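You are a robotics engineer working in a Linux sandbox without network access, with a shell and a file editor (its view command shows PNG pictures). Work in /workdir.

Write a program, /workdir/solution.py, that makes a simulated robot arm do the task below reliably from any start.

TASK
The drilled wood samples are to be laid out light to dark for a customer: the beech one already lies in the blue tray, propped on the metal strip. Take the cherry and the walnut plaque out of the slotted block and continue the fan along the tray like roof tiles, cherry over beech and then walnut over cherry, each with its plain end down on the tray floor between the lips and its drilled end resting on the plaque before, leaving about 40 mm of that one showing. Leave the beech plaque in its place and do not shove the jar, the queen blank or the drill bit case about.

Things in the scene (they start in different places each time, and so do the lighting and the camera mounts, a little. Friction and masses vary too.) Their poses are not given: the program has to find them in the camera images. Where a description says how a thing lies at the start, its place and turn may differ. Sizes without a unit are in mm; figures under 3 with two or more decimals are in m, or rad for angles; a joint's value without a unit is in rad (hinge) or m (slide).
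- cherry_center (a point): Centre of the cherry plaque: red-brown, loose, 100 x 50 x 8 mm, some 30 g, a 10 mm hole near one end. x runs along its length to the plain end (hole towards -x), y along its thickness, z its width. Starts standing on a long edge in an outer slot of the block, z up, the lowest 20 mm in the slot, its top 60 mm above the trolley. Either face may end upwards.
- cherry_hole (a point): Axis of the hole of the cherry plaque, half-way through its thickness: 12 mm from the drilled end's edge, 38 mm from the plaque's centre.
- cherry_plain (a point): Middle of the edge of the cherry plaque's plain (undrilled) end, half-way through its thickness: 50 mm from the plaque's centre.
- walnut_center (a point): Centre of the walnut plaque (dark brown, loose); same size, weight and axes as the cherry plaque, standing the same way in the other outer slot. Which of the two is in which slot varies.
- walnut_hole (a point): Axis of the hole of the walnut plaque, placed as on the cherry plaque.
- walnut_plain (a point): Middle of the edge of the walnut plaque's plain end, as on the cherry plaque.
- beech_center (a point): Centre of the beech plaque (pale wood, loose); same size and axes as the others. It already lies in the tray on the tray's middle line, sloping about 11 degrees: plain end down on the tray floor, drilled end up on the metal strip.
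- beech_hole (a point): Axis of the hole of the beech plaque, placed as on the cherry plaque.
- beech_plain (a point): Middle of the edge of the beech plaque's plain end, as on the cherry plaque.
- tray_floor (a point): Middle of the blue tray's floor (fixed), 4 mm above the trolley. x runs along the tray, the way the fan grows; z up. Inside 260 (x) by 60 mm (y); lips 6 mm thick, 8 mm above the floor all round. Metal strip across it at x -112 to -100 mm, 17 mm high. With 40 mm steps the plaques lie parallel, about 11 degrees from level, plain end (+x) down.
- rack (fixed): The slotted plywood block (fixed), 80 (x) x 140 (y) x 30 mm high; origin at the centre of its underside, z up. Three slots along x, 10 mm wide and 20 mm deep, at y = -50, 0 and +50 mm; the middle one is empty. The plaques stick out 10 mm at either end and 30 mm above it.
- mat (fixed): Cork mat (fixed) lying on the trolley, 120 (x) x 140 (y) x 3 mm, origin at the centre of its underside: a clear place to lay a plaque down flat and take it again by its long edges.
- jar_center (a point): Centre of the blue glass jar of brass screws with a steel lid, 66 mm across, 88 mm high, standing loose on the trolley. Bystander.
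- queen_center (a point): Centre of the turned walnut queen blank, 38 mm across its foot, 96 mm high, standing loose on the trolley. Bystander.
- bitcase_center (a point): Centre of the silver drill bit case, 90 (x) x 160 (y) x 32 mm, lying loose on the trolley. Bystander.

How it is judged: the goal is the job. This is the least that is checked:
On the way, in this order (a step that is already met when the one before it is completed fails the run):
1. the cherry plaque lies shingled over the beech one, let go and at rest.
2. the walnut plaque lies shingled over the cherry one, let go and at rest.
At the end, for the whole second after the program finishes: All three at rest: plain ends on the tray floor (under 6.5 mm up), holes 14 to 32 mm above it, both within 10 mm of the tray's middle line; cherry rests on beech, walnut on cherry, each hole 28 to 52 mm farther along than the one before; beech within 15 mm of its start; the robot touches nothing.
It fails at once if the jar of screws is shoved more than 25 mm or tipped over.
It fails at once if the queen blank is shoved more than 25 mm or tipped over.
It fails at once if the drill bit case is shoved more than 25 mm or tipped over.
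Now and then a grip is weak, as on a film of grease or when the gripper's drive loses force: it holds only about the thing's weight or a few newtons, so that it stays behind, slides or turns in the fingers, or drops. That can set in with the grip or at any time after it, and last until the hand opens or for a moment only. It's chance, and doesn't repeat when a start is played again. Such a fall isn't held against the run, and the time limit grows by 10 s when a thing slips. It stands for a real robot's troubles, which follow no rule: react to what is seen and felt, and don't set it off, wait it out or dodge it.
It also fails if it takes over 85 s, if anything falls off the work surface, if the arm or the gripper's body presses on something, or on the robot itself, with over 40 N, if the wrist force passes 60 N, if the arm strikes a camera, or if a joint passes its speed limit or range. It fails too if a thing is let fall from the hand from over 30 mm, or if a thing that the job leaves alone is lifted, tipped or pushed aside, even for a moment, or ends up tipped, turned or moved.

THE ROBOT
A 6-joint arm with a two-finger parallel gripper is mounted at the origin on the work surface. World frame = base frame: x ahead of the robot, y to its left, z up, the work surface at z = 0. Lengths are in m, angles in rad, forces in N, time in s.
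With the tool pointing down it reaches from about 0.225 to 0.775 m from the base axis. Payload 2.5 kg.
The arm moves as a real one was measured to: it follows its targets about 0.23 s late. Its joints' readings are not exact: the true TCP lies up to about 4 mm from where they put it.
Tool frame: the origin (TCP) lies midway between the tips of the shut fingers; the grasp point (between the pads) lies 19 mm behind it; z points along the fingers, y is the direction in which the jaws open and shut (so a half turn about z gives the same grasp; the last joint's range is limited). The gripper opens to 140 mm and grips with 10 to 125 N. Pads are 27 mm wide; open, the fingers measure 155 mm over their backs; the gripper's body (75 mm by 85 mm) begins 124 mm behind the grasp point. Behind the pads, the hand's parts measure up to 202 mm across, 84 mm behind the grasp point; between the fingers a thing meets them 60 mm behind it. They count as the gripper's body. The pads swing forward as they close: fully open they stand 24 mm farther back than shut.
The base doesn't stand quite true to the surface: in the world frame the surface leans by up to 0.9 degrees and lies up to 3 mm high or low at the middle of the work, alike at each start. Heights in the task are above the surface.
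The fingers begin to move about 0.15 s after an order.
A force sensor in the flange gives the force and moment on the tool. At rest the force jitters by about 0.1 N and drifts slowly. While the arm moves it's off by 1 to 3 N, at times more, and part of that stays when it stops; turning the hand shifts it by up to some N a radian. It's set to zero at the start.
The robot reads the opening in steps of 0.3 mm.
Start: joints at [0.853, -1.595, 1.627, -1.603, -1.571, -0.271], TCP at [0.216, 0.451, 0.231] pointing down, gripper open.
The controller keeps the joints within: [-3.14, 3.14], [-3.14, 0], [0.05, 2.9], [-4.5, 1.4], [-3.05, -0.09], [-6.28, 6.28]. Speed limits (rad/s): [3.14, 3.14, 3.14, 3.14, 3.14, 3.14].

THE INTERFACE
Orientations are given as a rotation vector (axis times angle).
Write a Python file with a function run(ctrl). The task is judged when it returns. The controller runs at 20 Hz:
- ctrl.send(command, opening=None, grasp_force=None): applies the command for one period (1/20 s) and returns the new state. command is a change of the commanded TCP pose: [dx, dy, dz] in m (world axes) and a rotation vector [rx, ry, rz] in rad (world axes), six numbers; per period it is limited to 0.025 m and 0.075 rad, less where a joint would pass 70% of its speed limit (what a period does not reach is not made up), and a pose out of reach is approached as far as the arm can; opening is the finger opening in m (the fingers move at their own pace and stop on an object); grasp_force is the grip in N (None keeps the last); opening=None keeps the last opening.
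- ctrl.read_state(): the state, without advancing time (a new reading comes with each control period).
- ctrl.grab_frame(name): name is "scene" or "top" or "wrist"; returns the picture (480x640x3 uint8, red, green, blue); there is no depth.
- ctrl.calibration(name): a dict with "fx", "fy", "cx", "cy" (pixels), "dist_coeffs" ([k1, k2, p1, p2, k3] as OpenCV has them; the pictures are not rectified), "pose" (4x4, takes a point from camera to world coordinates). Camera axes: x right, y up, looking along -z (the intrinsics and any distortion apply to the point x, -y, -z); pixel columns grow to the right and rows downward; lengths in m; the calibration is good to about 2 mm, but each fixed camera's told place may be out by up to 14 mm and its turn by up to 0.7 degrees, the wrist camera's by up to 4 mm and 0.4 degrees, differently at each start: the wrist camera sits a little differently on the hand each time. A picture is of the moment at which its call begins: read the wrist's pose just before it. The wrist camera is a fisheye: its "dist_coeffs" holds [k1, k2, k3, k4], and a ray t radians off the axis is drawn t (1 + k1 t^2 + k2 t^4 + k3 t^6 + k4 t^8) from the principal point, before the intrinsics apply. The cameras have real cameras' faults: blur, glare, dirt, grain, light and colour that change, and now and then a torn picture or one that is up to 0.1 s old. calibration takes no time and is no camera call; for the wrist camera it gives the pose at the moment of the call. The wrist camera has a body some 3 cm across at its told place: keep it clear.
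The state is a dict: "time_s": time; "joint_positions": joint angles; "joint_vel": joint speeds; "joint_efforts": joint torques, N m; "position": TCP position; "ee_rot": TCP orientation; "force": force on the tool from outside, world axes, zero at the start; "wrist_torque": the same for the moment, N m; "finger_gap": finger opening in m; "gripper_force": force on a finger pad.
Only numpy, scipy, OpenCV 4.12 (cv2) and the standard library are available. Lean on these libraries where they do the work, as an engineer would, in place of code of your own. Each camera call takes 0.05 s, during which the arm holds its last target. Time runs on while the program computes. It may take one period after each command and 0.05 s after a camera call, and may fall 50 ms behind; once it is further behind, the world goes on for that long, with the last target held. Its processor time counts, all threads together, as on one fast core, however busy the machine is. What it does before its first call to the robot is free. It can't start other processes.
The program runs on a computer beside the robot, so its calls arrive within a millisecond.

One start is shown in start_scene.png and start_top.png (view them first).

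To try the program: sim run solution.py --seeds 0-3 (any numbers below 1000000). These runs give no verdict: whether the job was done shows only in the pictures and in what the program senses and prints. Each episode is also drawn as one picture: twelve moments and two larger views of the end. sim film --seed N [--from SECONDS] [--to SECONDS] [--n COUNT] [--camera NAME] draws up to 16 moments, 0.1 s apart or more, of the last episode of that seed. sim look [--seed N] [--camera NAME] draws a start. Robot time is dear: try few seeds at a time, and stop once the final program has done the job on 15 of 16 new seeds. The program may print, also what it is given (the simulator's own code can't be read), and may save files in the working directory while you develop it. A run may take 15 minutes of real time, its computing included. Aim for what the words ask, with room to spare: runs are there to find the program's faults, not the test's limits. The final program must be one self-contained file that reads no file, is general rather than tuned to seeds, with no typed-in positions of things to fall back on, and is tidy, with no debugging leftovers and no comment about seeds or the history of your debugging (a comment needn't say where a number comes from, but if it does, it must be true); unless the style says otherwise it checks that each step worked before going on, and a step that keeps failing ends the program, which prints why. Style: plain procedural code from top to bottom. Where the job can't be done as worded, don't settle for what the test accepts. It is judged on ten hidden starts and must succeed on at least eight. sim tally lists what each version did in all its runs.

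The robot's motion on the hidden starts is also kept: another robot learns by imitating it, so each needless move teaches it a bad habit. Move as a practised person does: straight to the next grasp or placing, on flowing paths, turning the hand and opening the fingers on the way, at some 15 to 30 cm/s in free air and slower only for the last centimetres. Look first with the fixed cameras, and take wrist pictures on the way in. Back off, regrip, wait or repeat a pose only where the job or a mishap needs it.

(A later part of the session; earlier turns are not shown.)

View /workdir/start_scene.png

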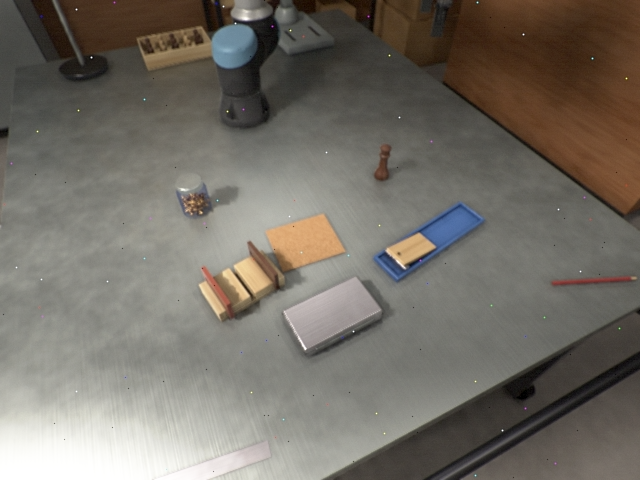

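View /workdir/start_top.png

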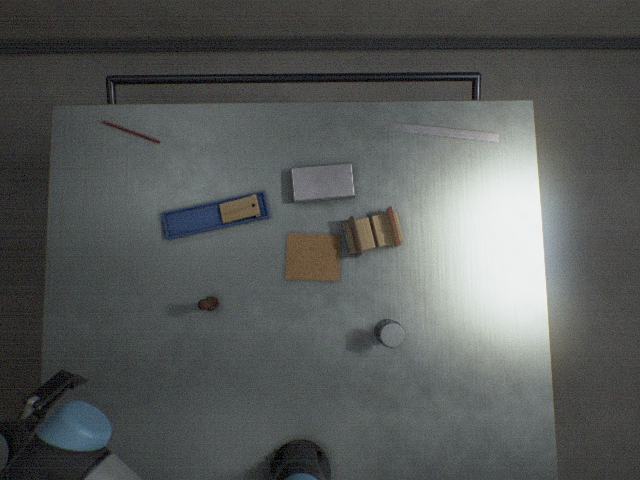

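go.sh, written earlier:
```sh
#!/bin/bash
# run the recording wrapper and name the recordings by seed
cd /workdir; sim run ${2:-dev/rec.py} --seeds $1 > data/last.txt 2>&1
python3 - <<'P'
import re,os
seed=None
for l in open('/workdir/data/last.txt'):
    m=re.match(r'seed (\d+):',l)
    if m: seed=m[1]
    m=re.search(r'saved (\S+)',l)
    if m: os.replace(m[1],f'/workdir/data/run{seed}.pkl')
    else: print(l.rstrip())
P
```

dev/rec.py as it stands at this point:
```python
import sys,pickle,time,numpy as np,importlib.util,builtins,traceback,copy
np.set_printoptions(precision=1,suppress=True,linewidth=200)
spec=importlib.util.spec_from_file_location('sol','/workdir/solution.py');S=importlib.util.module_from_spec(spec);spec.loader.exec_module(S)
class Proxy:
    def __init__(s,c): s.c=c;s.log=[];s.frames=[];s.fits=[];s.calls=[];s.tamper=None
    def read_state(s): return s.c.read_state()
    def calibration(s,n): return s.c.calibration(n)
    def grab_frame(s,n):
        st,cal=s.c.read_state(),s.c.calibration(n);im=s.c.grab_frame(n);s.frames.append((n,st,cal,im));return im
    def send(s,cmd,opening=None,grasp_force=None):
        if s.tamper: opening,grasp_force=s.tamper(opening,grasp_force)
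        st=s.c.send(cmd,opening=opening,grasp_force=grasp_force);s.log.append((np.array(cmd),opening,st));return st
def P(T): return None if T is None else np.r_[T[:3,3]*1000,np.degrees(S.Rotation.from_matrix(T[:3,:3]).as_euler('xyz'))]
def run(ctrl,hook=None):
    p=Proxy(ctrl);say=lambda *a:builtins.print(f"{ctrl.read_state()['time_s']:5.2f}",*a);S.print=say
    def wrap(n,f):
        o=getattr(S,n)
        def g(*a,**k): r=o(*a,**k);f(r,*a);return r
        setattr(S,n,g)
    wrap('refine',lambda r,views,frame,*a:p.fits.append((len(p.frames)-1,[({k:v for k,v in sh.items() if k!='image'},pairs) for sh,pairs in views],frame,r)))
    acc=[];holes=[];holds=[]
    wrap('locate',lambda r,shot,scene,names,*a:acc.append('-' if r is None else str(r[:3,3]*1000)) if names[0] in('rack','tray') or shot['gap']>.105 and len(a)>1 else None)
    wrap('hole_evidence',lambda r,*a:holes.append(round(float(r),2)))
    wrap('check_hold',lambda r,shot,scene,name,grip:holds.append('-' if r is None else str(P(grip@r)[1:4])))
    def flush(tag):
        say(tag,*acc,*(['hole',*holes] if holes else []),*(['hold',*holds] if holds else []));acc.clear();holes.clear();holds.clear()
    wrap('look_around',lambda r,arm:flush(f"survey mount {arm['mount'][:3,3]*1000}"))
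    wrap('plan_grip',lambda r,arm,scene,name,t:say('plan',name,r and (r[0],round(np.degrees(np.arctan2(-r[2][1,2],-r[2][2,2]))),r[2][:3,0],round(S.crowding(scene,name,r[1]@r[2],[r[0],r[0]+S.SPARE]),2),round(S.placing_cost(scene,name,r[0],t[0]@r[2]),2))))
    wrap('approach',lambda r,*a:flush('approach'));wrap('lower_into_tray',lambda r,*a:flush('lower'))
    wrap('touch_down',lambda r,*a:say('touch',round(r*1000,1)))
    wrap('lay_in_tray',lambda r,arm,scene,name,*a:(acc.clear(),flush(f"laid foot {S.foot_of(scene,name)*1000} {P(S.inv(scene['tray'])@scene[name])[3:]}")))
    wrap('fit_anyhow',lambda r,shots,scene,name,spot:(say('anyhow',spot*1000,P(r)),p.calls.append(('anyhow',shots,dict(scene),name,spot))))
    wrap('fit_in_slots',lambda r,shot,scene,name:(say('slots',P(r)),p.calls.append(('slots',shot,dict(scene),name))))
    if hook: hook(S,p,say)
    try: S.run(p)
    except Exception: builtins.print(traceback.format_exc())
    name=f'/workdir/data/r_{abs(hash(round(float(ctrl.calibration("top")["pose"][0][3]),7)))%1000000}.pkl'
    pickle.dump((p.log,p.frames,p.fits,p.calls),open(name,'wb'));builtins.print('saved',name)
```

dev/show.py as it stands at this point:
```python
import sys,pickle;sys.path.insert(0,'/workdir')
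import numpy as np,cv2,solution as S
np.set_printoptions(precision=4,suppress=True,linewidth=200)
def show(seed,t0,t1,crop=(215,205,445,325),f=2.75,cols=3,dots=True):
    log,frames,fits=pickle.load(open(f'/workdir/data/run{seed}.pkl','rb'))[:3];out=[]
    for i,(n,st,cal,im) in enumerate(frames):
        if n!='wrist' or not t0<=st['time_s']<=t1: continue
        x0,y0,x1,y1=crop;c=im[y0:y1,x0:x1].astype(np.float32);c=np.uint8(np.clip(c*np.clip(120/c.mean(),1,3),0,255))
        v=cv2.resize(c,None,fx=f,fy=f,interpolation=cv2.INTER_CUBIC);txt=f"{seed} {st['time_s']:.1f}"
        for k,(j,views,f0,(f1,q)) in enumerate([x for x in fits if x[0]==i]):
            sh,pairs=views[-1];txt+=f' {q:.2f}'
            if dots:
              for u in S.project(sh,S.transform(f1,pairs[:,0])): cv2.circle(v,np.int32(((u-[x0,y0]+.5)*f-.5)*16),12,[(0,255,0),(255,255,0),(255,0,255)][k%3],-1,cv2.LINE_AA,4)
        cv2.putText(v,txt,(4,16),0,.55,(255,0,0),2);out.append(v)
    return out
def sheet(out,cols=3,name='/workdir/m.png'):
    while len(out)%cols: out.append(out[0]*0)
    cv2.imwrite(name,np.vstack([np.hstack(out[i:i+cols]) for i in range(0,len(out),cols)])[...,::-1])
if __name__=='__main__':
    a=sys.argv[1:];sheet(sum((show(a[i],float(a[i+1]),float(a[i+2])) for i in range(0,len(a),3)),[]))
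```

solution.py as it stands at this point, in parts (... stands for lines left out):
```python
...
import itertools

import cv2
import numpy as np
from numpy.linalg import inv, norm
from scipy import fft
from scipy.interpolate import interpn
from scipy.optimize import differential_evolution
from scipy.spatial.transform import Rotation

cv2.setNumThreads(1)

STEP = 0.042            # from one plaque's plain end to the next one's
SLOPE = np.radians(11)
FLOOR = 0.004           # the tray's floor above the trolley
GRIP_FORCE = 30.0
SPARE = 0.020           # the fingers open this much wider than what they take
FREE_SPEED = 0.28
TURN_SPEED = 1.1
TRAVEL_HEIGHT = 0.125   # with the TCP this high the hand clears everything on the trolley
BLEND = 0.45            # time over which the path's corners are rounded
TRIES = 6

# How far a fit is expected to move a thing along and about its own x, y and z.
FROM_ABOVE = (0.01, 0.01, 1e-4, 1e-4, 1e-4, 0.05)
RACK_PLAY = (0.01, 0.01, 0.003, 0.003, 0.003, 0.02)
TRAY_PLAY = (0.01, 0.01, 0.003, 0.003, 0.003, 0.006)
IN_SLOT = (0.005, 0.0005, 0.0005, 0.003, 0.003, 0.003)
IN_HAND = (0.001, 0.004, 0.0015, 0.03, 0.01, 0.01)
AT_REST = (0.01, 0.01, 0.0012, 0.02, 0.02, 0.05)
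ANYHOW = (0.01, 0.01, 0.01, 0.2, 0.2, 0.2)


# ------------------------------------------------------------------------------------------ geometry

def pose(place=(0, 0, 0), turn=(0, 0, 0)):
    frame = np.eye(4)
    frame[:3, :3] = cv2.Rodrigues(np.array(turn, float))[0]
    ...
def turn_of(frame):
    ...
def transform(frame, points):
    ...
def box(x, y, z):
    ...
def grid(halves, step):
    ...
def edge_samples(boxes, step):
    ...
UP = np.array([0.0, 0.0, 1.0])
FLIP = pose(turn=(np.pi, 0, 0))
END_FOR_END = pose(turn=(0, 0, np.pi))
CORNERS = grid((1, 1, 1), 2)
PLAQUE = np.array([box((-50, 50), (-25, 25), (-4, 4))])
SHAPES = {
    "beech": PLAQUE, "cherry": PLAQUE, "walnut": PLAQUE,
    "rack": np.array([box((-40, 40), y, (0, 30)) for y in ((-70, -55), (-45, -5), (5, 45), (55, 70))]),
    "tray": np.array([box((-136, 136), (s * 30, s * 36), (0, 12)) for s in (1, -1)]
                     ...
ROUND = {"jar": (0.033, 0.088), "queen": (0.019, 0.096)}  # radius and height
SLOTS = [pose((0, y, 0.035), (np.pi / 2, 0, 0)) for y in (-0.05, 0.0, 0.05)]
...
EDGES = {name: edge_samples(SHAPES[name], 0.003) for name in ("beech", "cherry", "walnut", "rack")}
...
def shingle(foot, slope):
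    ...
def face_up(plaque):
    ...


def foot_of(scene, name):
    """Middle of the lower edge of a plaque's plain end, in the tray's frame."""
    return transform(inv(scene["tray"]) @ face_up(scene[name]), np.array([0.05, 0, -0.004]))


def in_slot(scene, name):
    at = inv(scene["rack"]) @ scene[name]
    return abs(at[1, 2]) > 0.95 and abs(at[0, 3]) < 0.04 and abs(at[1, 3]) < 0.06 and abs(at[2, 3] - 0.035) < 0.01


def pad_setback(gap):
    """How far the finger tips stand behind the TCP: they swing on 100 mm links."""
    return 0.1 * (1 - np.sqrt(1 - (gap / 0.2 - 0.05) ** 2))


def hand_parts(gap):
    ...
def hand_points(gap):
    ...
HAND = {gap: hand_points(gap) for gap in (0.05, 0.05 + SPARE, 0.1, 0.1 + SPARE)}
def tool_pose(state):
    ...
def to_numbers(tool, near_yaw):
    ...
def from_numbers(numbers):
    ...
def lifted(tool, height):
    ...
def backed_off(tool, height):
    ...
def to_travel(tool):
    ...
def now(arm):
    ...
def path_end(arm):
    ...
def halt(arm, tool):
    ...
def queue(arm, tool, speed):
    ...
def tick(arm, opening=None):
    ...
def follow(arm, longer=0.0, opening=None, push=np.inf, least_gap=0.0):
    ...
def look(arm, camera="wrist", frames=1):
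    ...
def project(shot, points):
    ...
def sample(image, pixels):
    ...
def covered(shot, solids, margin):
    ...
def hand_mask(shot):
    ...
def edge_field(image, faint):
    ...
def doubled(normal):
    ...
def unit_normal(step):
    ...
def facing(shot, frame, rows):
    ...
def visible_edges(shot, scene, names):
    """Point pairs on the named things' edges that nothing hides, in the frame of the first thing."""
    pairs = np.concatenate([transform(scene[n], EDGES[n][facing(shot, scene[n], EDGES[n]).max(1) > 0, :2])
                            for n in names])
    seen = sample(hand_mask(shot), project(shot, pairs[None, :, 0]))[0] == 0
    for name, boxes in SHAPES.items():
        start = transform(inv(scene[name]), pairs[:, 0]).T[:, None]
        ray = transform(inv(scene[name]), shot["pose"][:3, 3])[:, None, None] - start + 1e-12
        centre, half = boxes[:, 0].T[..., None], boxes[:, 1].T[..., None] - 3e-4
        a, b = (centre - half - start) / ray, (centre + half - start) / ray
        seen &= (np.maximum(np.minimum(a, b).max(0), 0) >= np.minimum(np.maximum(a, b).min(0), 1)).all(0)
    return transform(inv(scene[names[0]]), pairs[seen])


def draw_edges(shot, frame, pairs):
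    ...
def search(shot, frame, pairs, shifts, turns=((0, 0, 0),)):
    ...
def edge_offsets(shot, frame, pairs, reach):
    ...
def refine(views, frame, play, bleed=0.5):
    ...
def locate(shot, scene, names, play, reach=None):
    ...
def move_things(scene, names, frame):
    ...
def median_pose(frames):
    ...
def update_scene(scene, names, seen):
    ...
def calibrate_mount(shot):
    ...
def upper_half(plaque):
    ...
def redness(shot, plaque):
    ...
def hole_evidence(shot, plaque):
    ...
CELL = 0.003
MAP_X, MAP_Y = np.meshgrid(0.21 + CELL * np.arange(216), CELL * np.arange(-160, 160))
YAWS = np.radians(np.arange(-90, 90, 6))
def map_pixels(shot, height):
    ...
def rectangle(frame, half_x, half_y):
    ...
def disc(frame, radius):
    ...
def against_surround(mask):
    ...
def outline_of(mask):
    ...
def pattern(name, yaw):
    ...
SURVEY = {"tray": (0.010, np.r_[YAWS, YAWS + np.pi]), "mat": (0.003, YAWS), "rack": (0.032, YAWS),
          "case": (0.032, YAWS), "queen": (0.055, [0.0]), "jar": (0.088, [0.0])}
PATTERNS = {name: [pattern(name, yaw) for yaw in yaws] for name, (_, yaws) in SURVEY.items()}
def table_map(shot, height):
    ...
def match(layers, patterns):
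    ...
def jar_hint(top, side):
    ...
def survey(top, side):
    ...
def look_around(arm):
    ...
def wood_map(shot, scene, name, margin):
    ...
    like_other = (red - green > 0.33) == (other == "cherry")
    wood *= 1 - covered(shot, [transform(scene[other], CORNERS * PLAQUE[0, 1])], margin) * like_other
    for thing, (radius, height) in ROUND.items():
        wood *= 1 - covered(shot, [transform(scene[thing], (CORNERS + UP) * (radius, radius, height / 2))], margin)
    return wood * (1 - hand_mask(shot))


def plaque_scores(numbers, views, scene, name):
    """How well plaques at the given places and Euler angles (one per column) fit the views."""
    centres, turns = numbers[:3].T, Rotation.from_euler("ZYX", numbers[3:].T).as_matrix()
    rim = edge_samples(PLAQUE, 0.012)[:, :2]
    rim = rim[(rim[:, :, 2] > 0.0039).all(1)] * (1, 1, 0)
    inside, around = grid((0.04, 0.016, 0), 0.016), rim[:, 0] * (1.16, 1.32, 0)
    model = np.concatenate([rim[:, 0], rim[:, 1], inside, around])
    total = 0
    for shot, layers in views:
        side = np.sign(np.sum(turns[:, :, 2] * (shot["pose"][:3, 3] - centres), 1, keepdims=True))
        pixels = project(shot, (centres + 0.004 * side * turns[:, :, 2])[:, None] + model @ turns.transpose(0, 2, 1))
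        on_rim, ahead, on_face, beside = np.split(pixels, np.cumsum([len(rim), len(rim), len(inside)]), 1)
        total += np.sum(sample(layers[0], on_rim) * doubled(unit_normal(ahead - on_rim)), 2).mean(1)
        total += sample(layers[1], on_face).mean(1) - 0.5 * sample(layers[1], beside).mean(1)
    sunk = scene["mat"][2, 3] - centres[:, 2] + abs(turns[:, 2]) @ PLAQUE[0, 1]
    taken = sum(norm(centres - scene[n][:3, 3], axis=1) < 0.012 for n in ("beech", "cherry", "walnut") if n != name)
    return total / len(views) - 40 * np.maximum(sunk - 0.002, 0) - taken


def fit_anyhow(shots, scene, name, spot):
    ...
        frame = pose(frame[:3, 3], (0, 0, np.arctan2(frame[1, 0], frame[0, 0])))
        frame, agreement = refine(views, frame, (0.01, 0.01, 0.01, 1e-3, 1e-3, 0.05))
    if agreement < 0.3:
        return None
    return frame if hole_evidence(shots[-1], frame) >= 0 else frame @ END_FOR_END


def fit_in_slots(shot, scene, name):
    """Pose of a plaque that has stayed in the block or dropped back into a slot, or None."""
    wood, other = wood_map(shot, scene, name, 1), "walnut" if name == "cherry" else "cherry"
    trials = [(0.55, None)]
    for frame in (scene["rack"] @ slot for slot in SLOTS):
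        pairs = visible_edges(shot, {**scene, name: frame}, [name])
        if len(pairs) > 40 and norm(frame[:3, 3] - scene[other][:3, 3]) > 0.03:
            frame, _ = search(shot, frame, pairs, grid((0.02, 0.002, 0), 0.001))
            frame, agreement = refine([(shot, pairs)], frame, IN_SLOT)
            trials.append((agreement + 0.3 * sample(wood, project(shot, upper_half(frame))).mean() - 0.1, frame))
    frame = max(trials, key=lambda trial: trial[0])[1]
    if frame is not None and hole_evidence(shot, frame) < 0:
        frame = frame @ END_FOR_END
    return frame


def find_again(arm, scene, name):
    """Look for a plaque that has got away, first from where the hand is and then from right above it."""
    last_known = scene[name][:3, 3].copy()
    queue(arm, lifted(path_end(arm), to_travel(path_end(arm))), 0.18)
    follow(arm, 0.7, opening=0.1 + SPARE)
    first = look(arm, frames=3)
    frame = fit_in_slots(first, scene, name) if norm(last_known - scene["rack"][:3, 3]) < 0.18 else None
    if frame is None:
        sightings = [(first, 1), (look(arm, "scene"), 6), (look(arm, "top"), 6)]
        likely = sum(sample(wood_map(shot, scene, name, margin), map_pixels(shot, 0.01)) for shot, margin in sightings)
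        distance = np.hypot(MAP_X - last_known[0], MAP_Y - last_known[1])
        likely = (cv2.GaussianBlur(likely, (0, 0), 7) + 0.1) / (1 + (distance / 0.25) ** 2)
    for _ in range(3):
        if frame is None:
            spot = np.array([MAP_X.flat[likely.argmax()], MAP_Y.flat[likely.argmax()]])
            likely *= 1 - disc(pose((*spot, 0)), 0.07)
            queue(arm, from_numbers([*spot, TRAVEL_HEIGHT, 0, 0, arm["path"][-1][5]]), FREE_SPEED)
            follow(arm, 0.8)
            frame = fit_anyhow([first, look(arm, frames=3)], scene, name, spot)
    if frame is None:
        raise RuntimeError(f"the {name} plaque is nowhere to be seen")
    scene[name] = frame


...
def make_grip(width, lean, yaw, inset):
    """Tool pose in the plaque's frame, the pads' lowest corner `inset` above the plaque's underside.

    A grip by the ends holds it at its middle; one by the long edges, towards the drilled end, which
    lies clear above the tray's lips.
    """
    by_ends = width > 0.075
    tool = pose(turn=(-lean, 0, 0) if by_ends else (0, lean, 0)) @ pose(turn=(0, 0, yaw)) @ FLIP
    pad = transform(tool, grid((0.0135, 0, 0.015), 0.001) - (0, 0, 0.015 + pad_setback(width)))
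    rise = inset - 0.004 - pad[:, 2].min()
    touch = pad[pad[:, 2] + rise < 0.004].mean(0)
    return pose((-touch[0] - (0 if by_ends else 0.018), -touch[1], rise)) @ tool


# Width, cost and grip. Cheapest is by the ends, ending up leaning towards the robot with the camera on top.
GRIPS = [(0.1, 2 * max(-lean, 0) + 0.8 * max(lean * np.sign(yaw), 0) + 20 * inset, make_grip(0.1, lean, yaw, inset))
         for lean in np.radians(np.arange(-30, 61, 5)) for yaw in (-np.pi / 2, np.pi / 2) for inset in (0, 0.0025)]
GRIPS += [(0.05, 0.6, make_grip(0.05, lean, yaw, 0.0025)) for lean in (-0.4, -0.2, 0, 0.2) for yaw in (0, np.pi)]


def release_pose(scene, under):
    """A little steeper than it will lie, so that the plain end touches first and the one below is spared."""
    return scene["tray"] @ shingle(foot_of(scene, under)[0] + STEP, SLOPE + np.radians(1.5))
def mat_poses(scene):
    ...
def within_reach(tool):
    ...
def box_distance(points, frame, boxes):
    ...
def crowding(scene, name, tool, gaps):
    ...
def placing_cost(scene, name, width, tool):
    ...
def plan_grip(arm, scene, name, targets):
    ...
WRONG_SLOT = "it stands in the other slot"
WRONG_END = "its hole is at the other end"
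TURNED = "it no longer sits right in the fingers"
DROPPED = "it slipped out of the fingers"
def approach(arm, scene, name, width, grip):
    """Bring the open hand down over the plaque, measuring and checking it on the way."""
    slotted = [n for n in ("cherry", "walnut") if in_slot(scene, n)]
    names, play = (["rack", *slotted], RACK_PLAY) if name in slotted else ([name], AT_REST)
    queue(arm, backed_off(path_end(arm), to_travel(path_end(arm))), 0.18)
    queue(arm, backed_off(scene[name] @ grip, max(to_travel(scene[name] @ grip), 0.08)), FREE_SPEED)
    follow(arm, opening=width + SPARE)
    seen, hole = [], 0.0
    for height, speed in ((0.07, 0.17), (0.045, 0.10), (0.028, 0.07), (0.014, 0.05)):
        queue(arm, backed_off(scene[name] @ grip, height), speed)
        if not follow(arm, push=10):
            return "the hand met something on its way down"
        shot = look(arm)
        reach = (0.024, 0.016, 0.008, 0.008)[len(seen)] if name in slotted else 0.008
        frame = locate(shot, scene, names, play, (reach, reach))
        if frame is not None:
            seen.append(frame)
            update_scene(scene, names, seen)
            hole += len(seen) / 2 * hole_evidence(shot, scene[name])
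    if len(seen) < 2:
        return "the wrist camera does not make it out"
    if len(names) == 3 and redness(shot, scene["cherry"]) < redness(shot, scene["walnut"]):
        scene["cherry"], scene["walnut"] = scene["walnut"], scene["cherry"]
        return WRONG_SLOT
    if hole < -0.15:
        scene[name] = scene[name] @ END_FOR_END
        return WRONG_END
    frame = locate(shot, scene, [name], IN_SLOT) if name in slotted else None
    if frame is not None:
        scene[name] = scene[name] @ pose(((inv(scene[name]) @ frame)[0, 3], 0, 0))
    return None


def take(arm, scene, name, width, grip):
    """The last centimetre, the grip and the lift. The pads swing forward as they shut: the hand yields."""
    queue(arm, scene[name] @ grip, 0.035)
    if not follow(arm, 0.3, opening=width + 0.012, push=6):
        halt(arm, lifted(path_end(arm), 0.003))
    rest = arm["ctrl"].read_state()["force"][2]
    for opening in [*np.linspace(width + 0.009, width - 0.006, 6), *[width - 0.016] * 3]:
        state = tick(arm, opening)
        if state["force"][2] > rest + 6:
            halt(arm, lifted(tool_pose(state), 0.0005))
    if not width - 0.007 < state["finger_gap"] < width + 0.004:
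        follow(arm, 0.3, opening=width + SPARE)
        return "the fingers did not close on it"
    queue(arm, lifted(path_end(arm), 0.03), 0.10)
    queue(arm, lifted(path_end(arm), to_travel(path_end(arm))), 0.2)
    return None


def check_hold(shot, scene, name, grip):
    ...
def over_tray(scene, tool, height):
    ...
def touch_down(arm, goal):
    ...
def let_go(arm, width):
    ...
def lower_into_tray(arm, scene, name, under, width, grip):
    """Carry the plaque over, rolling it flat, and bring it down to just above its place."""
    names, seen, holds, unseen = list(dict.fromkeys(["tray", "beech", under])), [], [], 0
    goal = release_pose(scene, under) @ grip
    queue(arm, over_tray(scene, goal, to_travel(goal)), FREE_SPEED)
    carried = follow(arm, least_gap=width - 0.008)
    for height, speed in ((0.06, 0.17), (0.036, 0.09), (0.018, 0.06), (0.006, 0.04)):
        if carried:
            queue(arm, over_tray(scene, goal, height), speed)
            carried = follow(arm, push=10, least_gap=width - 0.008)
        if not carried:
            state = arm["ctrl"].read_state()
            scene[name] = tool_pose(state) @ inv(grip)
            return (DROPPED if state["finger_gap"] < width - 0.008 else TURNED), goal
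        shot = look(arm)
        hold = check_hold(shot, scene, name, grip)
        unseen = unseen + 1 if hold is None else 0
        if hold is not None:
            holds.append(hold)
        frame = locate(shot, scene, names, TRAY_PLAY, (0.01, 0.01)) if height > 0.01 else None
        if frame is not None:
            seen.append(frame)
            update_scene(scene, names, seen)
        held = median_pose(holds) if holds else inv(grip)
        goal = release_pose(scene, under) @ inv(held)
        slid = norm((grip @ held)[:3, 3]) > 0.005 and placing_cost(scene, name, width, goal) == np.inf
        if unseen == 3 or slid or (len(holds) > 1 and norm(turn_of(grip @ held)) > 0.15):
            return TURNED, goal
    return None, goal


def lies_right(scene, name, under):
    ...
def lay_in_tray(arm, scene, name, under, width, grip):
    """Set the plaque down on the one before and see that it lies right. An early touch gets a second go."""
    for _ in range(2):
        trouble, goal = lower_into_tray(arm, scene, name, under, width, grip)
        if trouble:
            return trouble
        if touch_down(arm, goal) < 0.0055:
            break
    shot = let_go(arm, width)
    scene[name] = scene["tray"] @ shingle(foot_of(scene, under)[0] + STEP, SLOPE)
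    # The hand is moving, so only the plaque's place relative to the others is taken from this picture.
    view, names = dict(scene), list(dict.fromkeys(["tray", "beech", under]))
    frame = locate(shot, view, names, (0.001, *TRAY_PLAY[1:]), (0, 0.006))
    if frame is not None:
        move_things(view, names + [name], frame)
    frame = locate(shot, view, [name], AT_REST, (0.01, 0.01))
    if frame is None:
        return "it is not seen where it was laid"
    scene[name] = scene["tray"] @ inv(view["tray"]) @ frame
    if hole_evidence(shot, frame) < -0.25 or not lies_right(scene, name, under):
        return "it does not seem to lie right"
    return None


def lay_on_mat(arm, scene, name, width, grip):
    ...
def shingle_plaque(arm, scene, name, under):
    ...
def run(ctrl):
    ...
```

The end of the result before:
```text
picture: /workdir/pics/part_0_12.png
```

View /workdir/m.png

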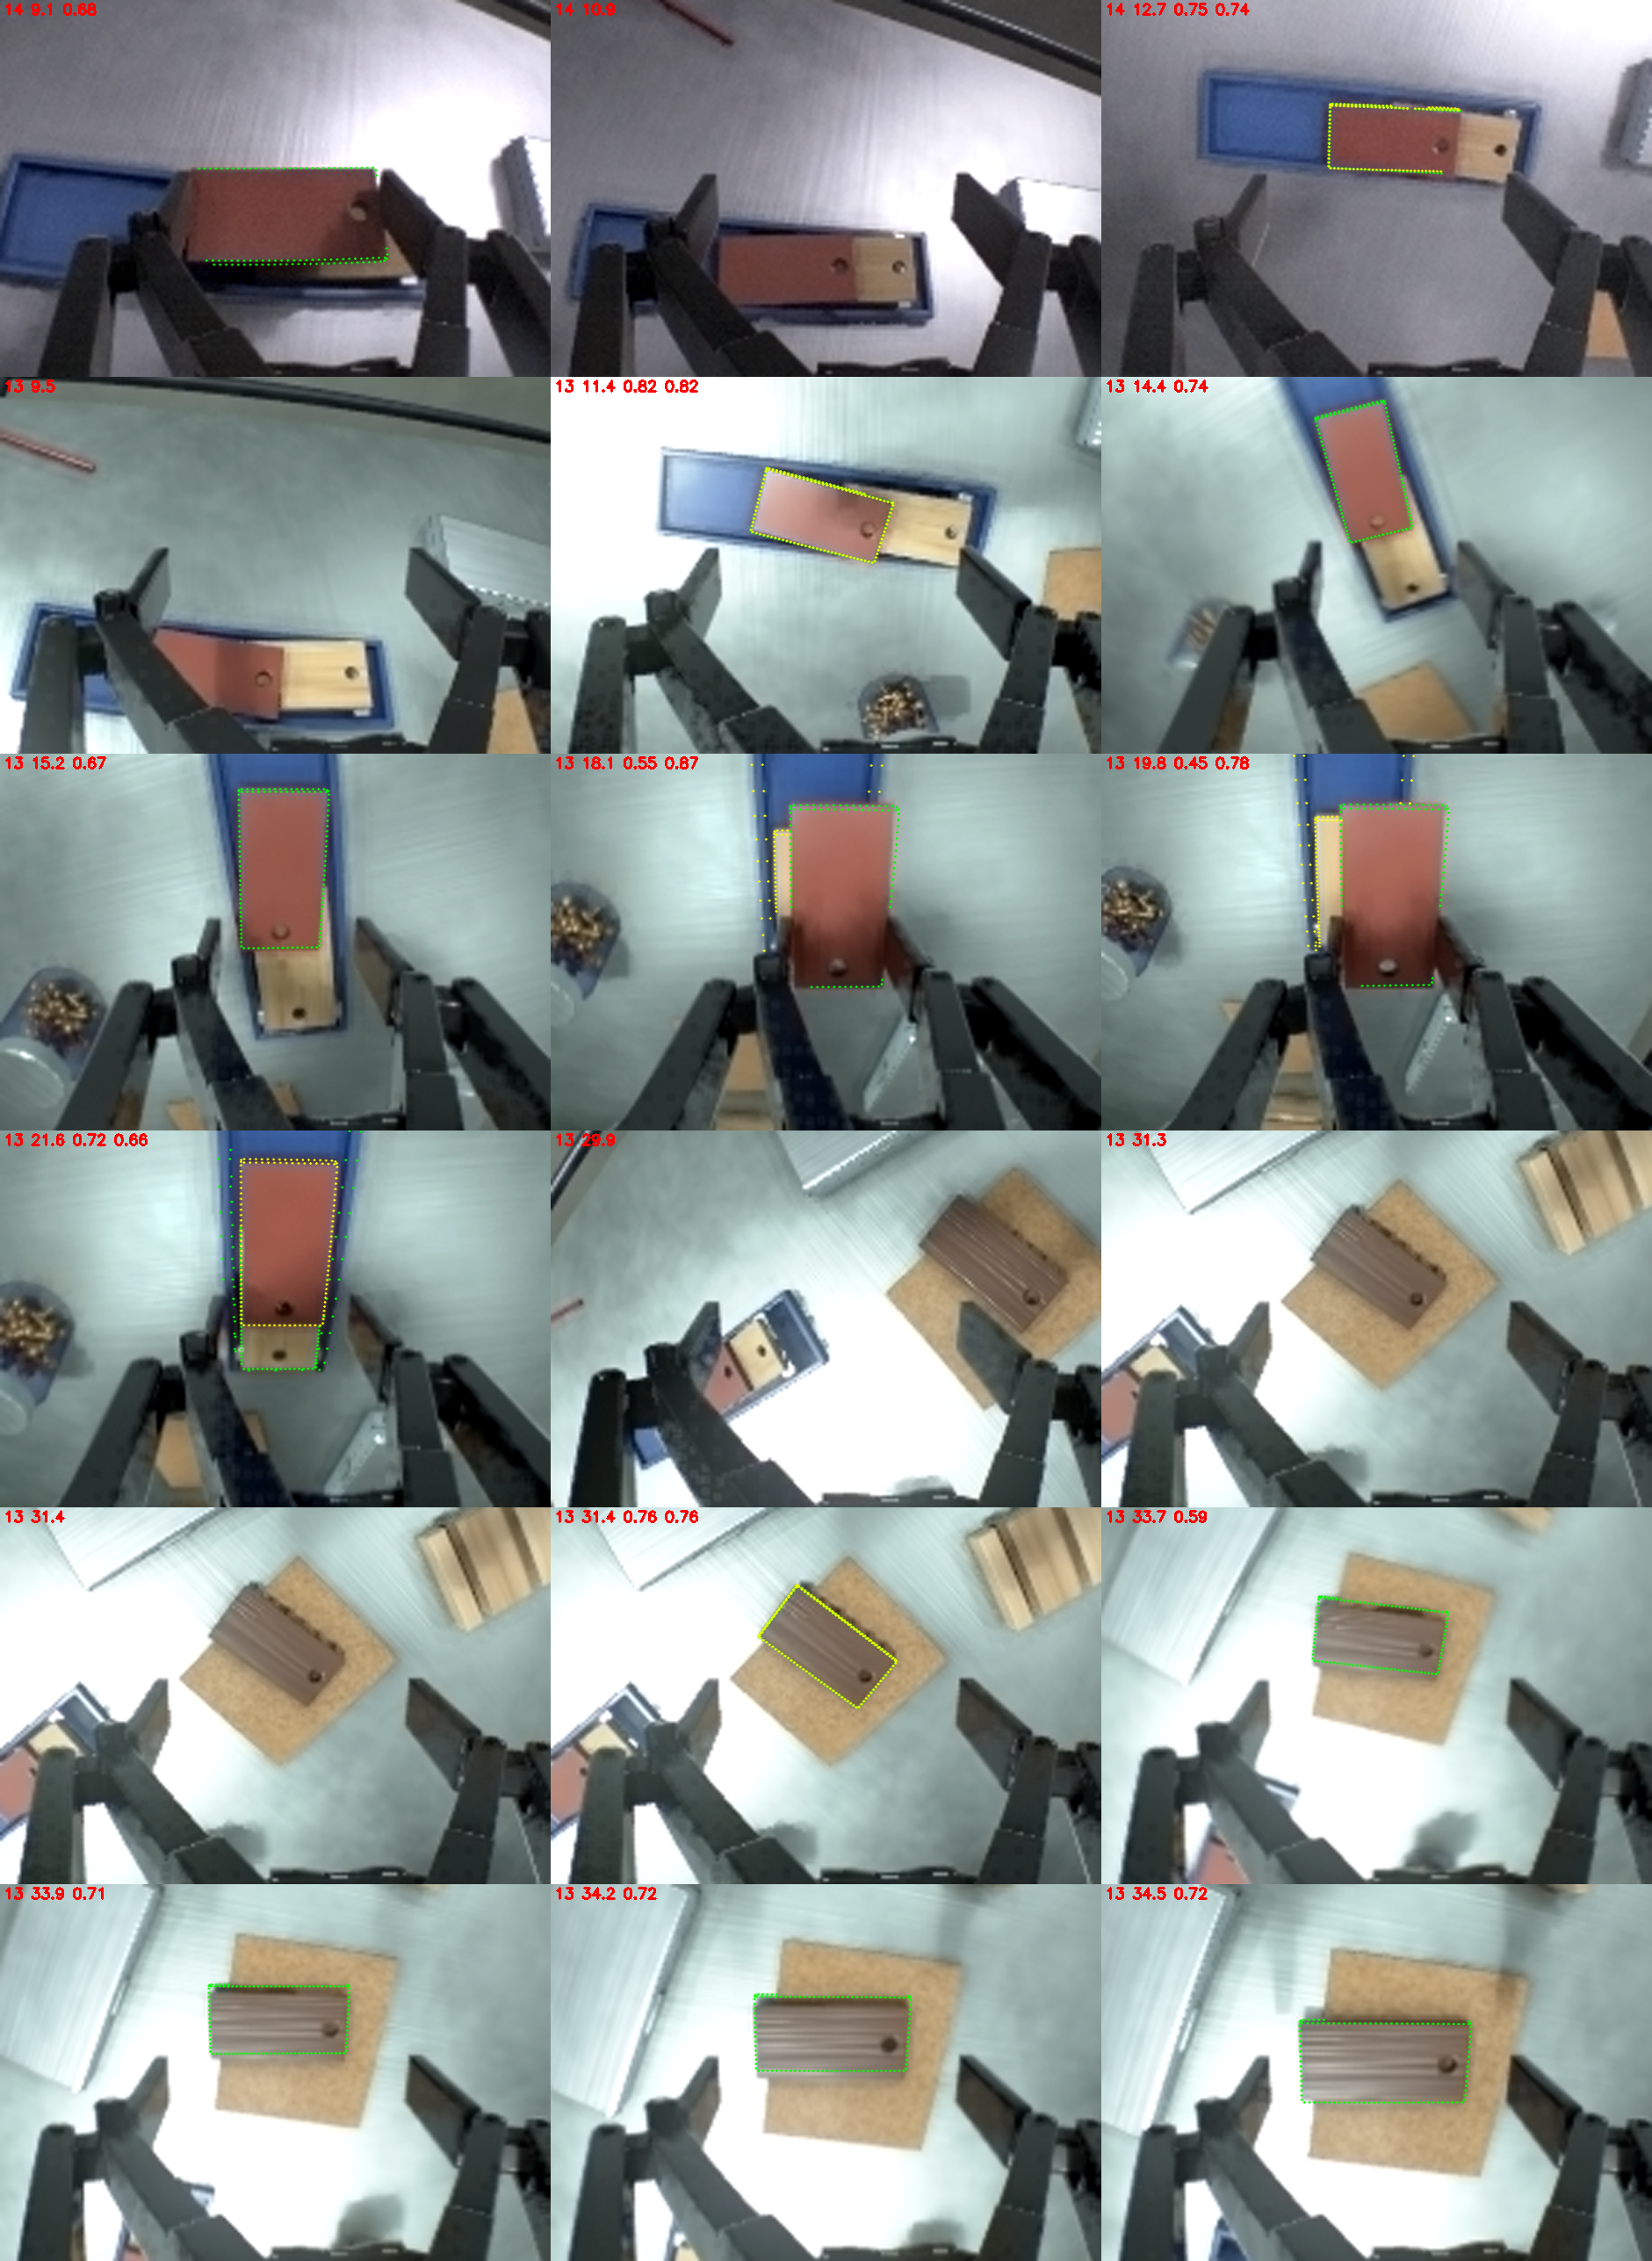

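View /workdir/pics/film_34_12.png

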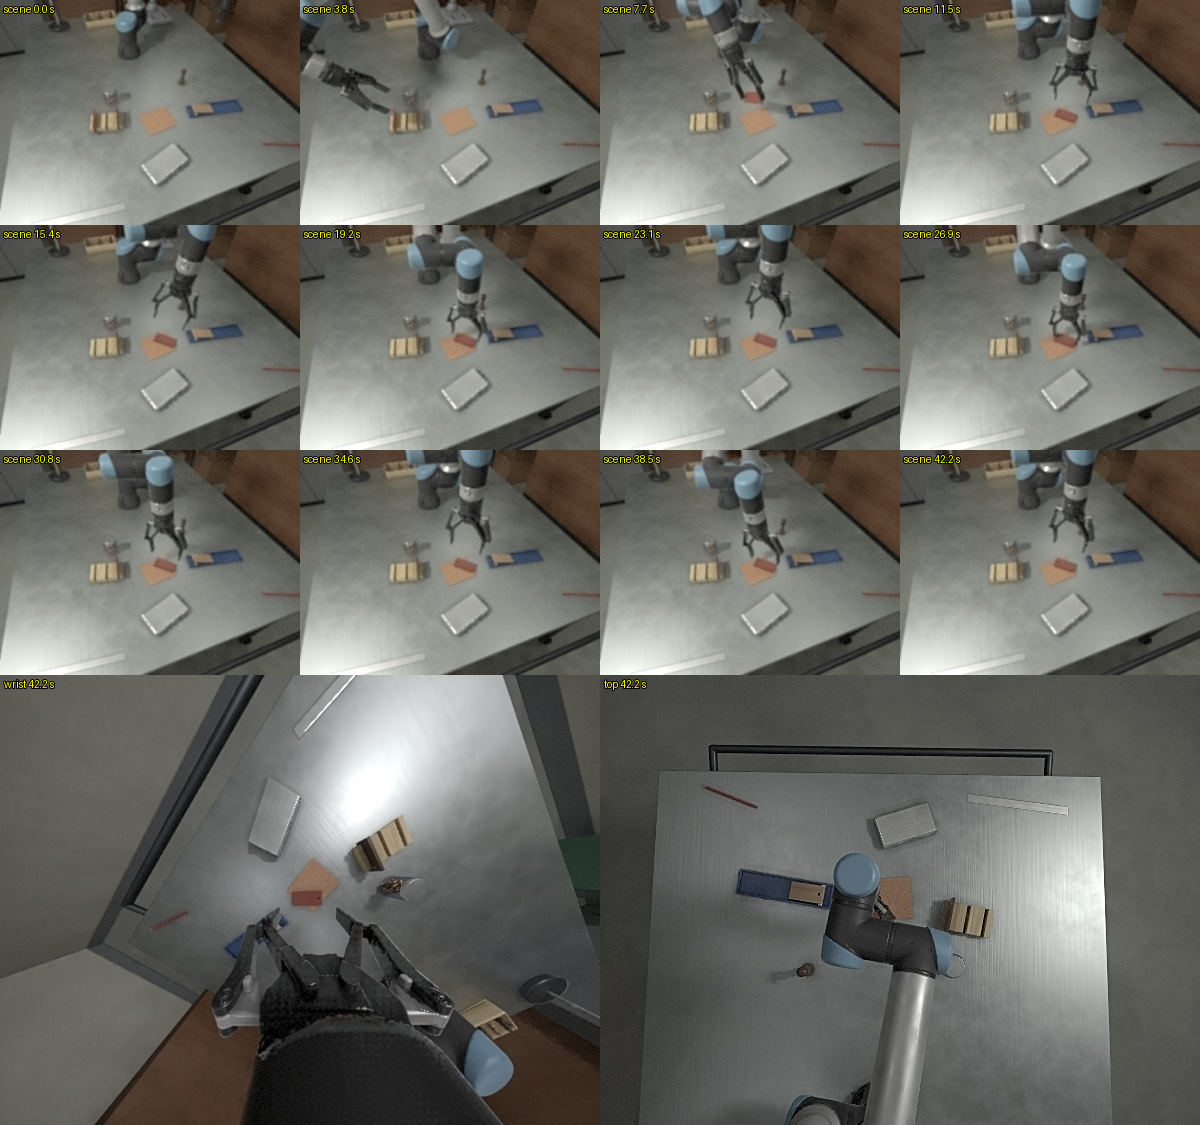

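```bash
cd /workdir; python3 - <<'E'
s=open('solution.py').read()
s=s.replace("import differential_evolution","import differential_evolution, linprog")
s=s.replace('''AT_REST = (0.01, 0.01, 0.0012, 0.02, 0.02, 0.05)
ANYHOW = (0.01, 0.01, 0.01, 0.2, 0.2, 0.2)
''','''AS_LAID = (0.01, 0.01, 0.0012, 0.02, 0.02, 0.05)
AT_REST = (0.01, 0.01, 0.0004, 0.004, 0.004, 0.02)
''')
s=s.replace("locate(shot, view, [name], AT_REST,","locate(shot, view, [name], AS_LAID,")
s=s.replace('''def pad_setback(gap):''','''def first_hit(scene, names, starts, ends):
    """Share of the way from starts to ends at which each ray enters one of the named things, or 1."""
    share = np.ones(len(starts))
    for name in names:
        start = transform(inv(scene[name]), starts).T[:, None]
        ray = transform(inv(scene[name]), ends).T[:, None] - start + 1e-12
        centre, half = SHAPES[name][:, 0].T[..., None], SHAPES[name][:, 1].T[..., None] - 3e-4
        a, b = (centre - half - start) / ray, (centre + half - start) / ray
        enter, leave = np.maximum(np.minimum(a, b).max(0), 0), np.maximum(a, b).min(0)
        share = np.minimum(share, np.where(enter < leave, enter, 1).min(0))
    return share


def ground_under(scene, name, points):
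    """Height of whatever the named plaque could lie on at the given points."""
    below = np.c_[points[:, :2], np.full(len(points), scene["mat"][2, 3])]
    return below[:, 2] + 0.1 * (1 - first_hit(scene, SHAPES.keys() - {name}, below + 0.1 * UP, below))


def pad_setback(gap):''')
a=s.index('''    for name, boxes in SHAPES.items():
        start = transform(inv(scene[name]), pairs''');b=s.index('    return transform(inv(scene[names[0]]), pairs[seen])')
s=s[:a]+'''    seen &= first_hit(scene, SHAPES, pairs[:, 0], shot["pose"][None, :3, 3]) == 1
'''+s[b:]
a=s.index('def plaque_scores');b=s.index('def fit_in_slots')
s=s[:a]+'''RIM = np.array([pair * (1, 1, 0) for pair in edge_samples(PLAQUE, 0.008)[:, :2] if (pair[:, 2] > 0.0039).all()])
FACE = grid((0.04, 0.016, 0), 0.016)
UNDERSIDE = grid((0.048, 0.023, 0), 0.006) - (0, 0, 0.004)


def likeness(shot, edges, wood, centres, turns):
    """How well plaques at the given centres and rotation matrices fit a picture's edges and colours."""
    model = np.concatenate([RIM[:, 0], RIM[:, 1], RIM[:, 0] * (1.16, 1.32, 0), FACE])
    side = np.sign(np.sum(turns[:, :, 2] * (shot["pose"][:3, 3] - centres), 1, keepdims=True))
    pixels = project(shot, (centres + 0.004 * side * turns[:, :, 2])[:, None] + model @ turns.transpose(0, 2, 1))
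    rim, ahead, beside, face = np.split(pixels, len(RIM) * np.arange(1, 4), 1)
    return (np.sum(sample(edges, rim) * doubled(unit_normal(ahead - rim)), 2).mean(1)
            + sample(wood, face).mean(1) - 0.5 * sample(wood, beside).mean(1))


def come_to_rest(scene, name, frame, eye):
    """Lower a plaque along the line of sight until it lies as low as its supports allow."""
    for _ in range(3):
        points = transform(frame, grid((0.048, 0.023, 0), 0.002) - (0, 0, 0.004))
        plane = np.c_[points[:, :2] - frame[:2, 3], np.ones(len(points))]
        *slope, height = linprog((0, 0, 1), -plane, -ground_under(scene, name, points), bounds=(-3, 3)).x
        normal = np.r_[np.negative(slope), 1] / np.hypot(norm(slope), 1)
        sight = frame[:3, 3] - eye
        centre = frame[:3, 3] + sight / sight[2] * (height + 0.004 / normal[2] - frame[2, 3])
        frame = pose(centre, Rotation.align_vectors(normal, frame[:3, 2])[0].as_rotvec()) @ pose(turn=turn_of(frame))
    return frame


def fit_anyhow(shot, scene, name, spot):
    """Pose of a plaque lying any which way near a spot, or None if there is none.

    Shadows spoil what one picture tells of height and tilt, so the fit favours lying low on the things known.
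    """
    edges, wood = edge_field(shot["image"], 0.06) * (1 - hand_mask(shot))[..., None], wood_map(shot, scene, name, 1)
    ground = np.float32(ground_under(scene, name, spot + grid((0.12, 0.12), 0.002)).reshape(121, 121))
    others = np.array([scene[n][:3, 3] for n in ("beech", "cherry", "walnut") if n != name])

    def misfit(numbers):
        centres, turns = numbers[:3].T, Rotation.from_euler("ZYX", numbers[3:].T).as_matrix()
        under = centres[:, None] + UNDERSIDE @ turns.transpose(0, 2, 1)
        sunk = (sample(ground, (under[..., :2] - spot + 0.12) / 0.002) - under[..., 2]).max(1).clip(0, 0.02)
        taken = (norm(centres[:, None] - others, axis=2) < 0.012).any(1)
        return 15 * centres[:, 2] + 35 * sunk + taken - likeness(shot, edges, wood, centres, turns)

    def score(frame):
        return likeness(shot, edges, wood, frame[None, :3, 3], frame[None, :3, :3])[0]

    trials = []
    for start, tilt in enumerate((0.25, 0.25, 0.7, 1.4)):
        bounds = [*np.add.outer(spot, (-0.06, 0.06)), (0.002, 0.055), (-1.8, 1.8), (-tilt, tilt), (-tilt, tilt)]
        trials.append(differential_evolution(misfit, bounds, strategy="randtobest1bin", popsize=20, maxiter=80,
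                                             seed=start, polish=False, vectorized=True, updating="deferred"))
    best = min(trials, key=lambda trial: trial.fun).x
    frame = face_up(pose(best[:3], Rotation.from_euler("ZYX", best[3:]).as_rotvec()))
    if score(frame) < 0.65:
        return None
    scene[name] = frame
    if norm(spot - scene["tray"][:2, 3]) < 0.17:
        tray = locate(shot, scene, fan(name), TRAY_PLAY, (0.006, 0.006))
        if tray is not None:
            update_scene(scene, fan(name), [tray])
    rested = come_to_rest(scene, name, frame, shot["pose"][:3, 3])
    if score(rested) > score(frame) - 0.3:
        scene[name] = rested
    frame = locate(shot, scene, [name], AT_REST)
    frame = scene[name] if frame is None else frame
    return frame if hole_evidence(shot, frame) >= 0 else frame @ END_FOR_END


'''+s[b:]
s=s.replace('''def in_slot(scene, name):''','''def fan(name):
    """The tray and the plaques that lie in it before the named one; the last of them goes under it."""
    return ["tray", "beech"] if name == "cherry" else ["tray", "beech", "cherry"]


def in_slot(scene, name):''')
s=s.replace('list(dict.fromkeys(["tray", "beech", under]))','fan(name)')
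s=s.replace("fit_anyhow([first, look(arm, frames=3)], scene","fit_anyhow(look(arm, frames=3), scene")
s=s.replace('    first = look(arm, frames=3)\n','    first = look(arm)\n')
s=s.replace("[len(seen)] if name in slotted else 0.008","[len(seen)] if name in slotted else 0.004")
s=s.replace('''    if not follow(arm, 0.3, opening=width + 0.012, push=6):''','''    if not follow(arm, 0.3, opening=width + (0.012 if in_slot(scene, name) else SPARE), push=6):''')
s=s.replace('''    if not width - 0.007 < state["finger_gap"] < width + 0.004:''','''    if not width - 0.0045 < state["finger_gap"] < width + 0.004:''')
s=s.replace("for inset in (0, 0.0025)]","\n         for inset in (0, 0.0025, 0.004)]").replace("np.pi / 2) \n","np.pi / 2)\n").replace("+ 20 * inset,","+ (150 * inset) ** 3,")
open('solution.py','w').write(s)
s=open('dev/rec.py').read()
s=s.replace("lambda r,shots,scene,name,spot:(say('anyhow',spot*1000,P(r)),p.calls.append(('anyhow',shots,dict(scene),name,spot))))","lambda r,shot,scene,name,spot:(say('anyhow',spot*1000,P(r)),p.calls.append(('anyhow',small(shot),dict(scene),name,spot,r))))")
s=s.replace("('slots',shot,dict(scene),name)","('slots',small(shot),dict(scene),name,r)")
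s=s.replace("def P(T)","def small(sh): return dict(sh,image=np.uint8(sh['image']))\ndef P(T)")
s=s.replace("s.frames.append((n,st,cal,im));return im","s.frames.append((n,st,cal,im if len(s.frames)<8 or n!='wrist' else crop(im)));return im")
s=s.replace("class Proxy","def crop(im):\n    o=np.zeros_like(im);o[120:340,180:470]=im[120:340,180:470];return o\nimport gzip\nclass Proxy")
s=s.replace("pickle.dump((p.log,p.frames,p.fits,p.calls),open(name,'wb'));","f=gzip.open(name,'wb',1);pickle.dump((p.log,p.frames,p.fits,p.calls),f);f.close();")
open('dev/rec.py','w').write(s)
s=open('dev/show.py').read()
s=s.replace("def show(","def rd(seed):\n    import gzip;f=f'/workdir/data/run{seed}.pkl'\n    return pickle.load(gzip.open(f) if open(f,'rb').read(2)==b'\\x1f\\x8b' else open(f,'rb'))\ndef show(").replace("pickle.load(open(f'/workdir/data/run{seed}.pkl','rb'))[:3]","rd(seed)[:3]")
open('dev/show.py','w').write(s)
E
rm -f data/r_*; cat > dev/anyhow.py <<'E'
from show import *
import time
P=lambda T:None if T is None else np.r_[T[:3,3]*1000,np.degrees(S.Rotation.from_matrix(T[:3,:3]).as_euler('xyz'))].round(1)
ctr=S.come_to_rest;lk=S.likeness;last=[]
def c2(scene,name,frame,eye): r=ctr(scene,name,frame,eye);print('   free',P(frame),'rest',P(r),end=' ');return r
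def l2(*a):
    r=lk(*a)
    if len(r)==1: print(round(r[0],2),end=' ')
    return r
S.come_to_rest=c2;S.likeness=l2;out=[]
for seed in sys.argv[1:]:
    for c in rd(seed)[3]:
        if c[0]!='anyhow': continue
        sh=c[1][-1] if isinstance(c[1],list) else c[1];sh=dict(sh,image=np.float32(sh['image']));sc=dict(c[2]);t=time.process_time()
        f=S.fit_anyhow(sh,sc,c[3],c[4]);print('\n',seed,c[3],P(f),round(time.process_time()-t,2),end=' ')
        x0,y0=250,185;k=3.4;im=sh['image'][y0:y0+110,x0:x0+140];v=cv2.resize(np.uint8(np.clip(im*np.clip(120/im.mean(),1,3),0,255)),None,fx=k,fy=k,interpolation=cv2.INTER_CUBIC)
        if f is not None:
            sc[c[3]]=f;un='beech' if c[3]=='cherry' else 'cherry';print('right',S.lies_right(sc,c[3],un),S.foot_of(sc,c[3])*1000,end=' ')
            pl=S.plan_grip({'path':[S.to_numbers(sh['tool'],0)]},sc,c[3],[S.release_pose(sc,un)]);print(pl and (pl[0],pl[2][:3,2].round(2)))
            for u in S.project(sh,S.transform(f,np.r_[S.visible_edges(sh,sc,[c[3]])[:,0],[[-.038,0,.004]]])): cv2.circle(v,np.int32(((u-[x0,y0]+.5)*k-.5)*16),12,(0,255,0),-1,cv2.LINE_AA,4)
        cv2.putText(v,seed,(4,16),0,.55,(255,0,0),2);out.append(v)
sheet(out,4)
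E
python3 dev/anyhow.py 13 14; echo '[1,0.6,1.5]' > dev/salt.json; dev/go.sh 11,12,15 dev/drop.py
```

```text
1.76    free [644.7 258.8  15.5  -1.7   7.7  76.5] rest [644.6 258.8  15.1  -0.    8.8  76.5] 1.75 1.76 
 13 cherry [643.  258.3  15.2  -0.    8.8  76.5] 1.96 right False [50.1745 -3.0921  3.518 ] (0.1, array([-0., -0., -1.]))
1.49    free [568.3 -25.7   7.7  -0.4  -0.    8.3] rest [568.3 -25.7   7.5   0.    0.    8.3] 1.49 1.49 
 13 walnut [568.3 -26.9   7.5  -0.    0.    8.5] 1.92 right False [-277.1187   -8.4285    2.4051] (0.1, array([-0., -0., -1.]))
1.74    free [637.3 262.6  17.8  -0.5 -10.5 -76.5] rest [637.2 262.5  17.4   0.  -10.8 -76.5] 1.74 1.74 
 14 cherry [636.4 261.8  17.5  -0.   10.8 103.4] 1.52 right True [31.7071  5.3635  3.3937] (0.1, array([-0., -0., -1.]))
seed 11: ran (36.55 s, 1.25 s of it while the program computed)
  peaks (forces smoothed over 0.04 s; joint_speed as a share of its limit): {'wrist_N': 12.63, 'joint_speed': 0.37}
  printed:
     0.49 survey mount [ 2.  -0.8 -1.6] [580.2 192.5   0. ] [ 530.7 -186.1   -0. ] [601.  187.1   0.3]
     0.49 plan cherry (0.1, 40, array([ 0. , -0.8,  0.6]), 0, 0)
     4.44 approach [ 544.9 -186.     0.9] [ 544.6 -186.8    0. ] [ 545.1 -187.9    1.3] [ 545.3 -184.    -0.4] hole 0.05 0.18 0.37 0.45
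     5.54 WILL DROP after 0.7
     6.79 lower
     6.79 laid foot [-383.3  -80.9  143. ] [ 84.3  -8.1 -82.9]
     6.79 cherry: it slipped out of the fingers
     7.54 slots None
     9.72 anyhow [ 594. -225.] [ 620.8 -229.8   19.4    0.1   18.4  -11.1]
     9.79 plan cherry (0.1, 5, array([ 0. , -1. ,  0.1]), np.float64(0.3), 0)
    11.29 approach [ 620.4 -230.1   19.5] [ 620.2 -230.1   19.5] [ 620.3 -229.7   19.5] [ 620.3 -229.9   19.6] hole 0.62 0.19 0.29 0.49 0.52
    15.79 lower [597.5 188.5   1.9] [598.2 190.1   1.4] [598.2 190.1   0.6] hold [-0.5 -0.4  0.9] [-0.3 -0.5  0.1] [-0.6 -0.4  0.6] [-0.1 -0.6  0.1]
    16.99 touch -4.0
    17.99 laid foot [27.8  0.3  3.7] [ 0.4 11.   1.1] hole 0.27
    17.99 cherry laid, 42 mm along from the beech
    17.99 plan walnut (0.1, 45, array([ 0. , -0.7,  0.7]), 0, 0)
    20.69 approach [ 544.9 -187.8    2. ] [ 544.3 -188.5    0.7] [ 544.6 -188.2    0.6] [ 544.7 -188.4    1.1] hole 0.11 0.12 0.45 0.38
    21.79 WILL DROP after 1.33
    23.64 lower
    23.64 laid foot [-159.1  -53.1  154.9] [ 53.6 -26.8 -52.9]
    23.64 walnut: it slipped out of the fingers
    26.23 anyhow [588. -12.] [561.4  -5.6   7.4   0.   -0.   -3.3]
    26.23 plan walnut (0.1, 0, array([ 0., -1.,  0.]), 0, 0)
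    28.02 approach [561.5  -5.5   7.4] [561.8  -5.6   7.4] [561.7  -5.5   7.4] [561.7  -5.3   7.4] hole 0.29 0.23 0.4 0.32 0.44
    32.48 lower [597.8 189.7   2.1] [598.6 190.    0.9] [598.7 190.    0.7] hold [ 0.2 -0.5 -0. ] [ 0.2 -0.5 -0. ] [ 0.1 -0.3 -0.2] [ 0.1 -0.5 -0.2]
    33.58 touch -2.2
    34.42 laid foot [75.3 -2.   2.9] [-0.1 10.9 -1.6] hole 0.19
    34.42 walnut laid, 47 mm along from the cherry
seed 12: ran (10.97 s, 1.32 s of it while the program computed)
  peaks (forces smoothed over 0.04 s; joint_speed as a share of its limit): {'wrist_N': 8.48, 'joint_speed': 0.38}
  printed:
     0.50 survey mount [-2.5  1.3  1.5] [604.9 276.7   0. ] [ 520.5 -232.5   -0. ] [602.3 266.2   0.8]
     0.50 plan cherry (0.1, 45, array([ 0. , -0.7,  0.7]), 0, 0)
     4.50 approach [ 520.4 -245.     1.6] [ 520.4 -244.9    1.9] [ 520.4 -243.9    1.4] [ 520.1 -244.4    1.6] hole 0.14 0.5 0.47 0.53
     5.65 WILL DROP after 0.95
     7.10 lower
     7.10 laid foot [-458.1  -50.2  153.4] [ 77.7 -16.6 -79.2]
     7.10 cherry: it slipped out of the fingers
     7.85 slots [ 525.3 -297.6   34.6  -90.     0.   169.4]
     7.93 plan cherry None
     8.94 plan cherry None
     8.94 Stopped: there is no room for the fingers at the cherry plaque.
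seed 15: stopped at 28.77 s: the force at the wrist passed 60 N (28.77 s, 1.16 s of it while the program computed)
  peaks (forces smoothed over 0.04 s; joint_speed as a share of its limit): {'wrist_N': 62.88, 'joint_speed': 0.42}
  printed:
     0.53 survey mount [-1.5  4.5  1.9] [644.4 263.8   0. ] [ 566.9 -218.6    0. ] [645.4 252.9   1. ]
     0.53 plan cherry (0.1, 45, array([ 0. , -0.7,  0.7]), 0, 0)
     4.62 approach [ 566.2 -224.     2.3] [ 566.3 -226.9    3.4] [ 566.5 -226.3    2. ] [ 566.4 -226.3    2.4] hole 0.13 0.54 -0.01 0.02
     5.72 WILL DROP after 1.09
     7.33 lower
     7.33 laid foot [-372.6  -58.7  155.3] [ 68.  -21.4 -64.6]
     7.33 cherry: it slipped out of the fingers
     8.07 slots None
    10.01 anyhow [ 567. -201.] [ 577.9 -207.7   36.2   -0.    -0.    -3.9]
    10.01 plan cherry (0.1, 5, array([ 0. , -1. ,  0.1]), np.float64(0.01), 0)
    11.56 approach [ 578.  -207.8   36.2] [ 578.2 -207.8   36.3] [ 578.  -207.9   36.3] [ 578.2 -208.8   36.3] hole 0.19 0.05 0.06 0.06 0.12
    16.16 lower [647.2 256.2   1.4] [646.5 254.9   1.8] [646.5 254.5   1.1] hold [ 0.3 -0.4  0.5] [ 0.2 -0.1  0.3] [ 0.2 -0.   0.3] [0.1 0.  0.6]
    17.16 touch -1.2
    18.01 laid foot [27.8 -0.8  3.8] [ 0.4 11.   0.6] hole 0.2
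    18.01 cherry laid, 42 mm along from the beech
    18.08 plan walnut (0.1, 30, array([ 0. , -0.9,  0.5]), np.float64(2.85), 0)
    20.83 approach [ 564.8 -230.1    2.2] [ 565.2 -226.6    1.2] [ 565.4 -227.3    1.8] [ 564.7 -226.6    1.4] hole 0.28 0.13 0.15 0.21
    21.93 WILL DROP after 0.66
    23.13 lower
    23.13 laid foot [-397.1  -63.8  137.5] [ 84.9  -6.2 -81.5]
    23.13 walnut: it slipped out of the fingers
    23.88 slots None
    26.06 anyhow [ 594. -105.] [ 610.6 -118.2    7.2    3.4    0.5   -9.4]
    26.21 plan walnut (0.05, 0, array([1., 0., 0.]), np.float64(1.09), 0)
    28.51 approach hole 0.27 0.25 0.12 0.16 0.31
seed 11 drawn, picture: /workdir/pics/film_37_11.png
seed 12 drawn, picture: /workdir/pics/film_37_12.png
seed 15 drawn, picture: /workdir/pics/film_37_15.png
3 run
```

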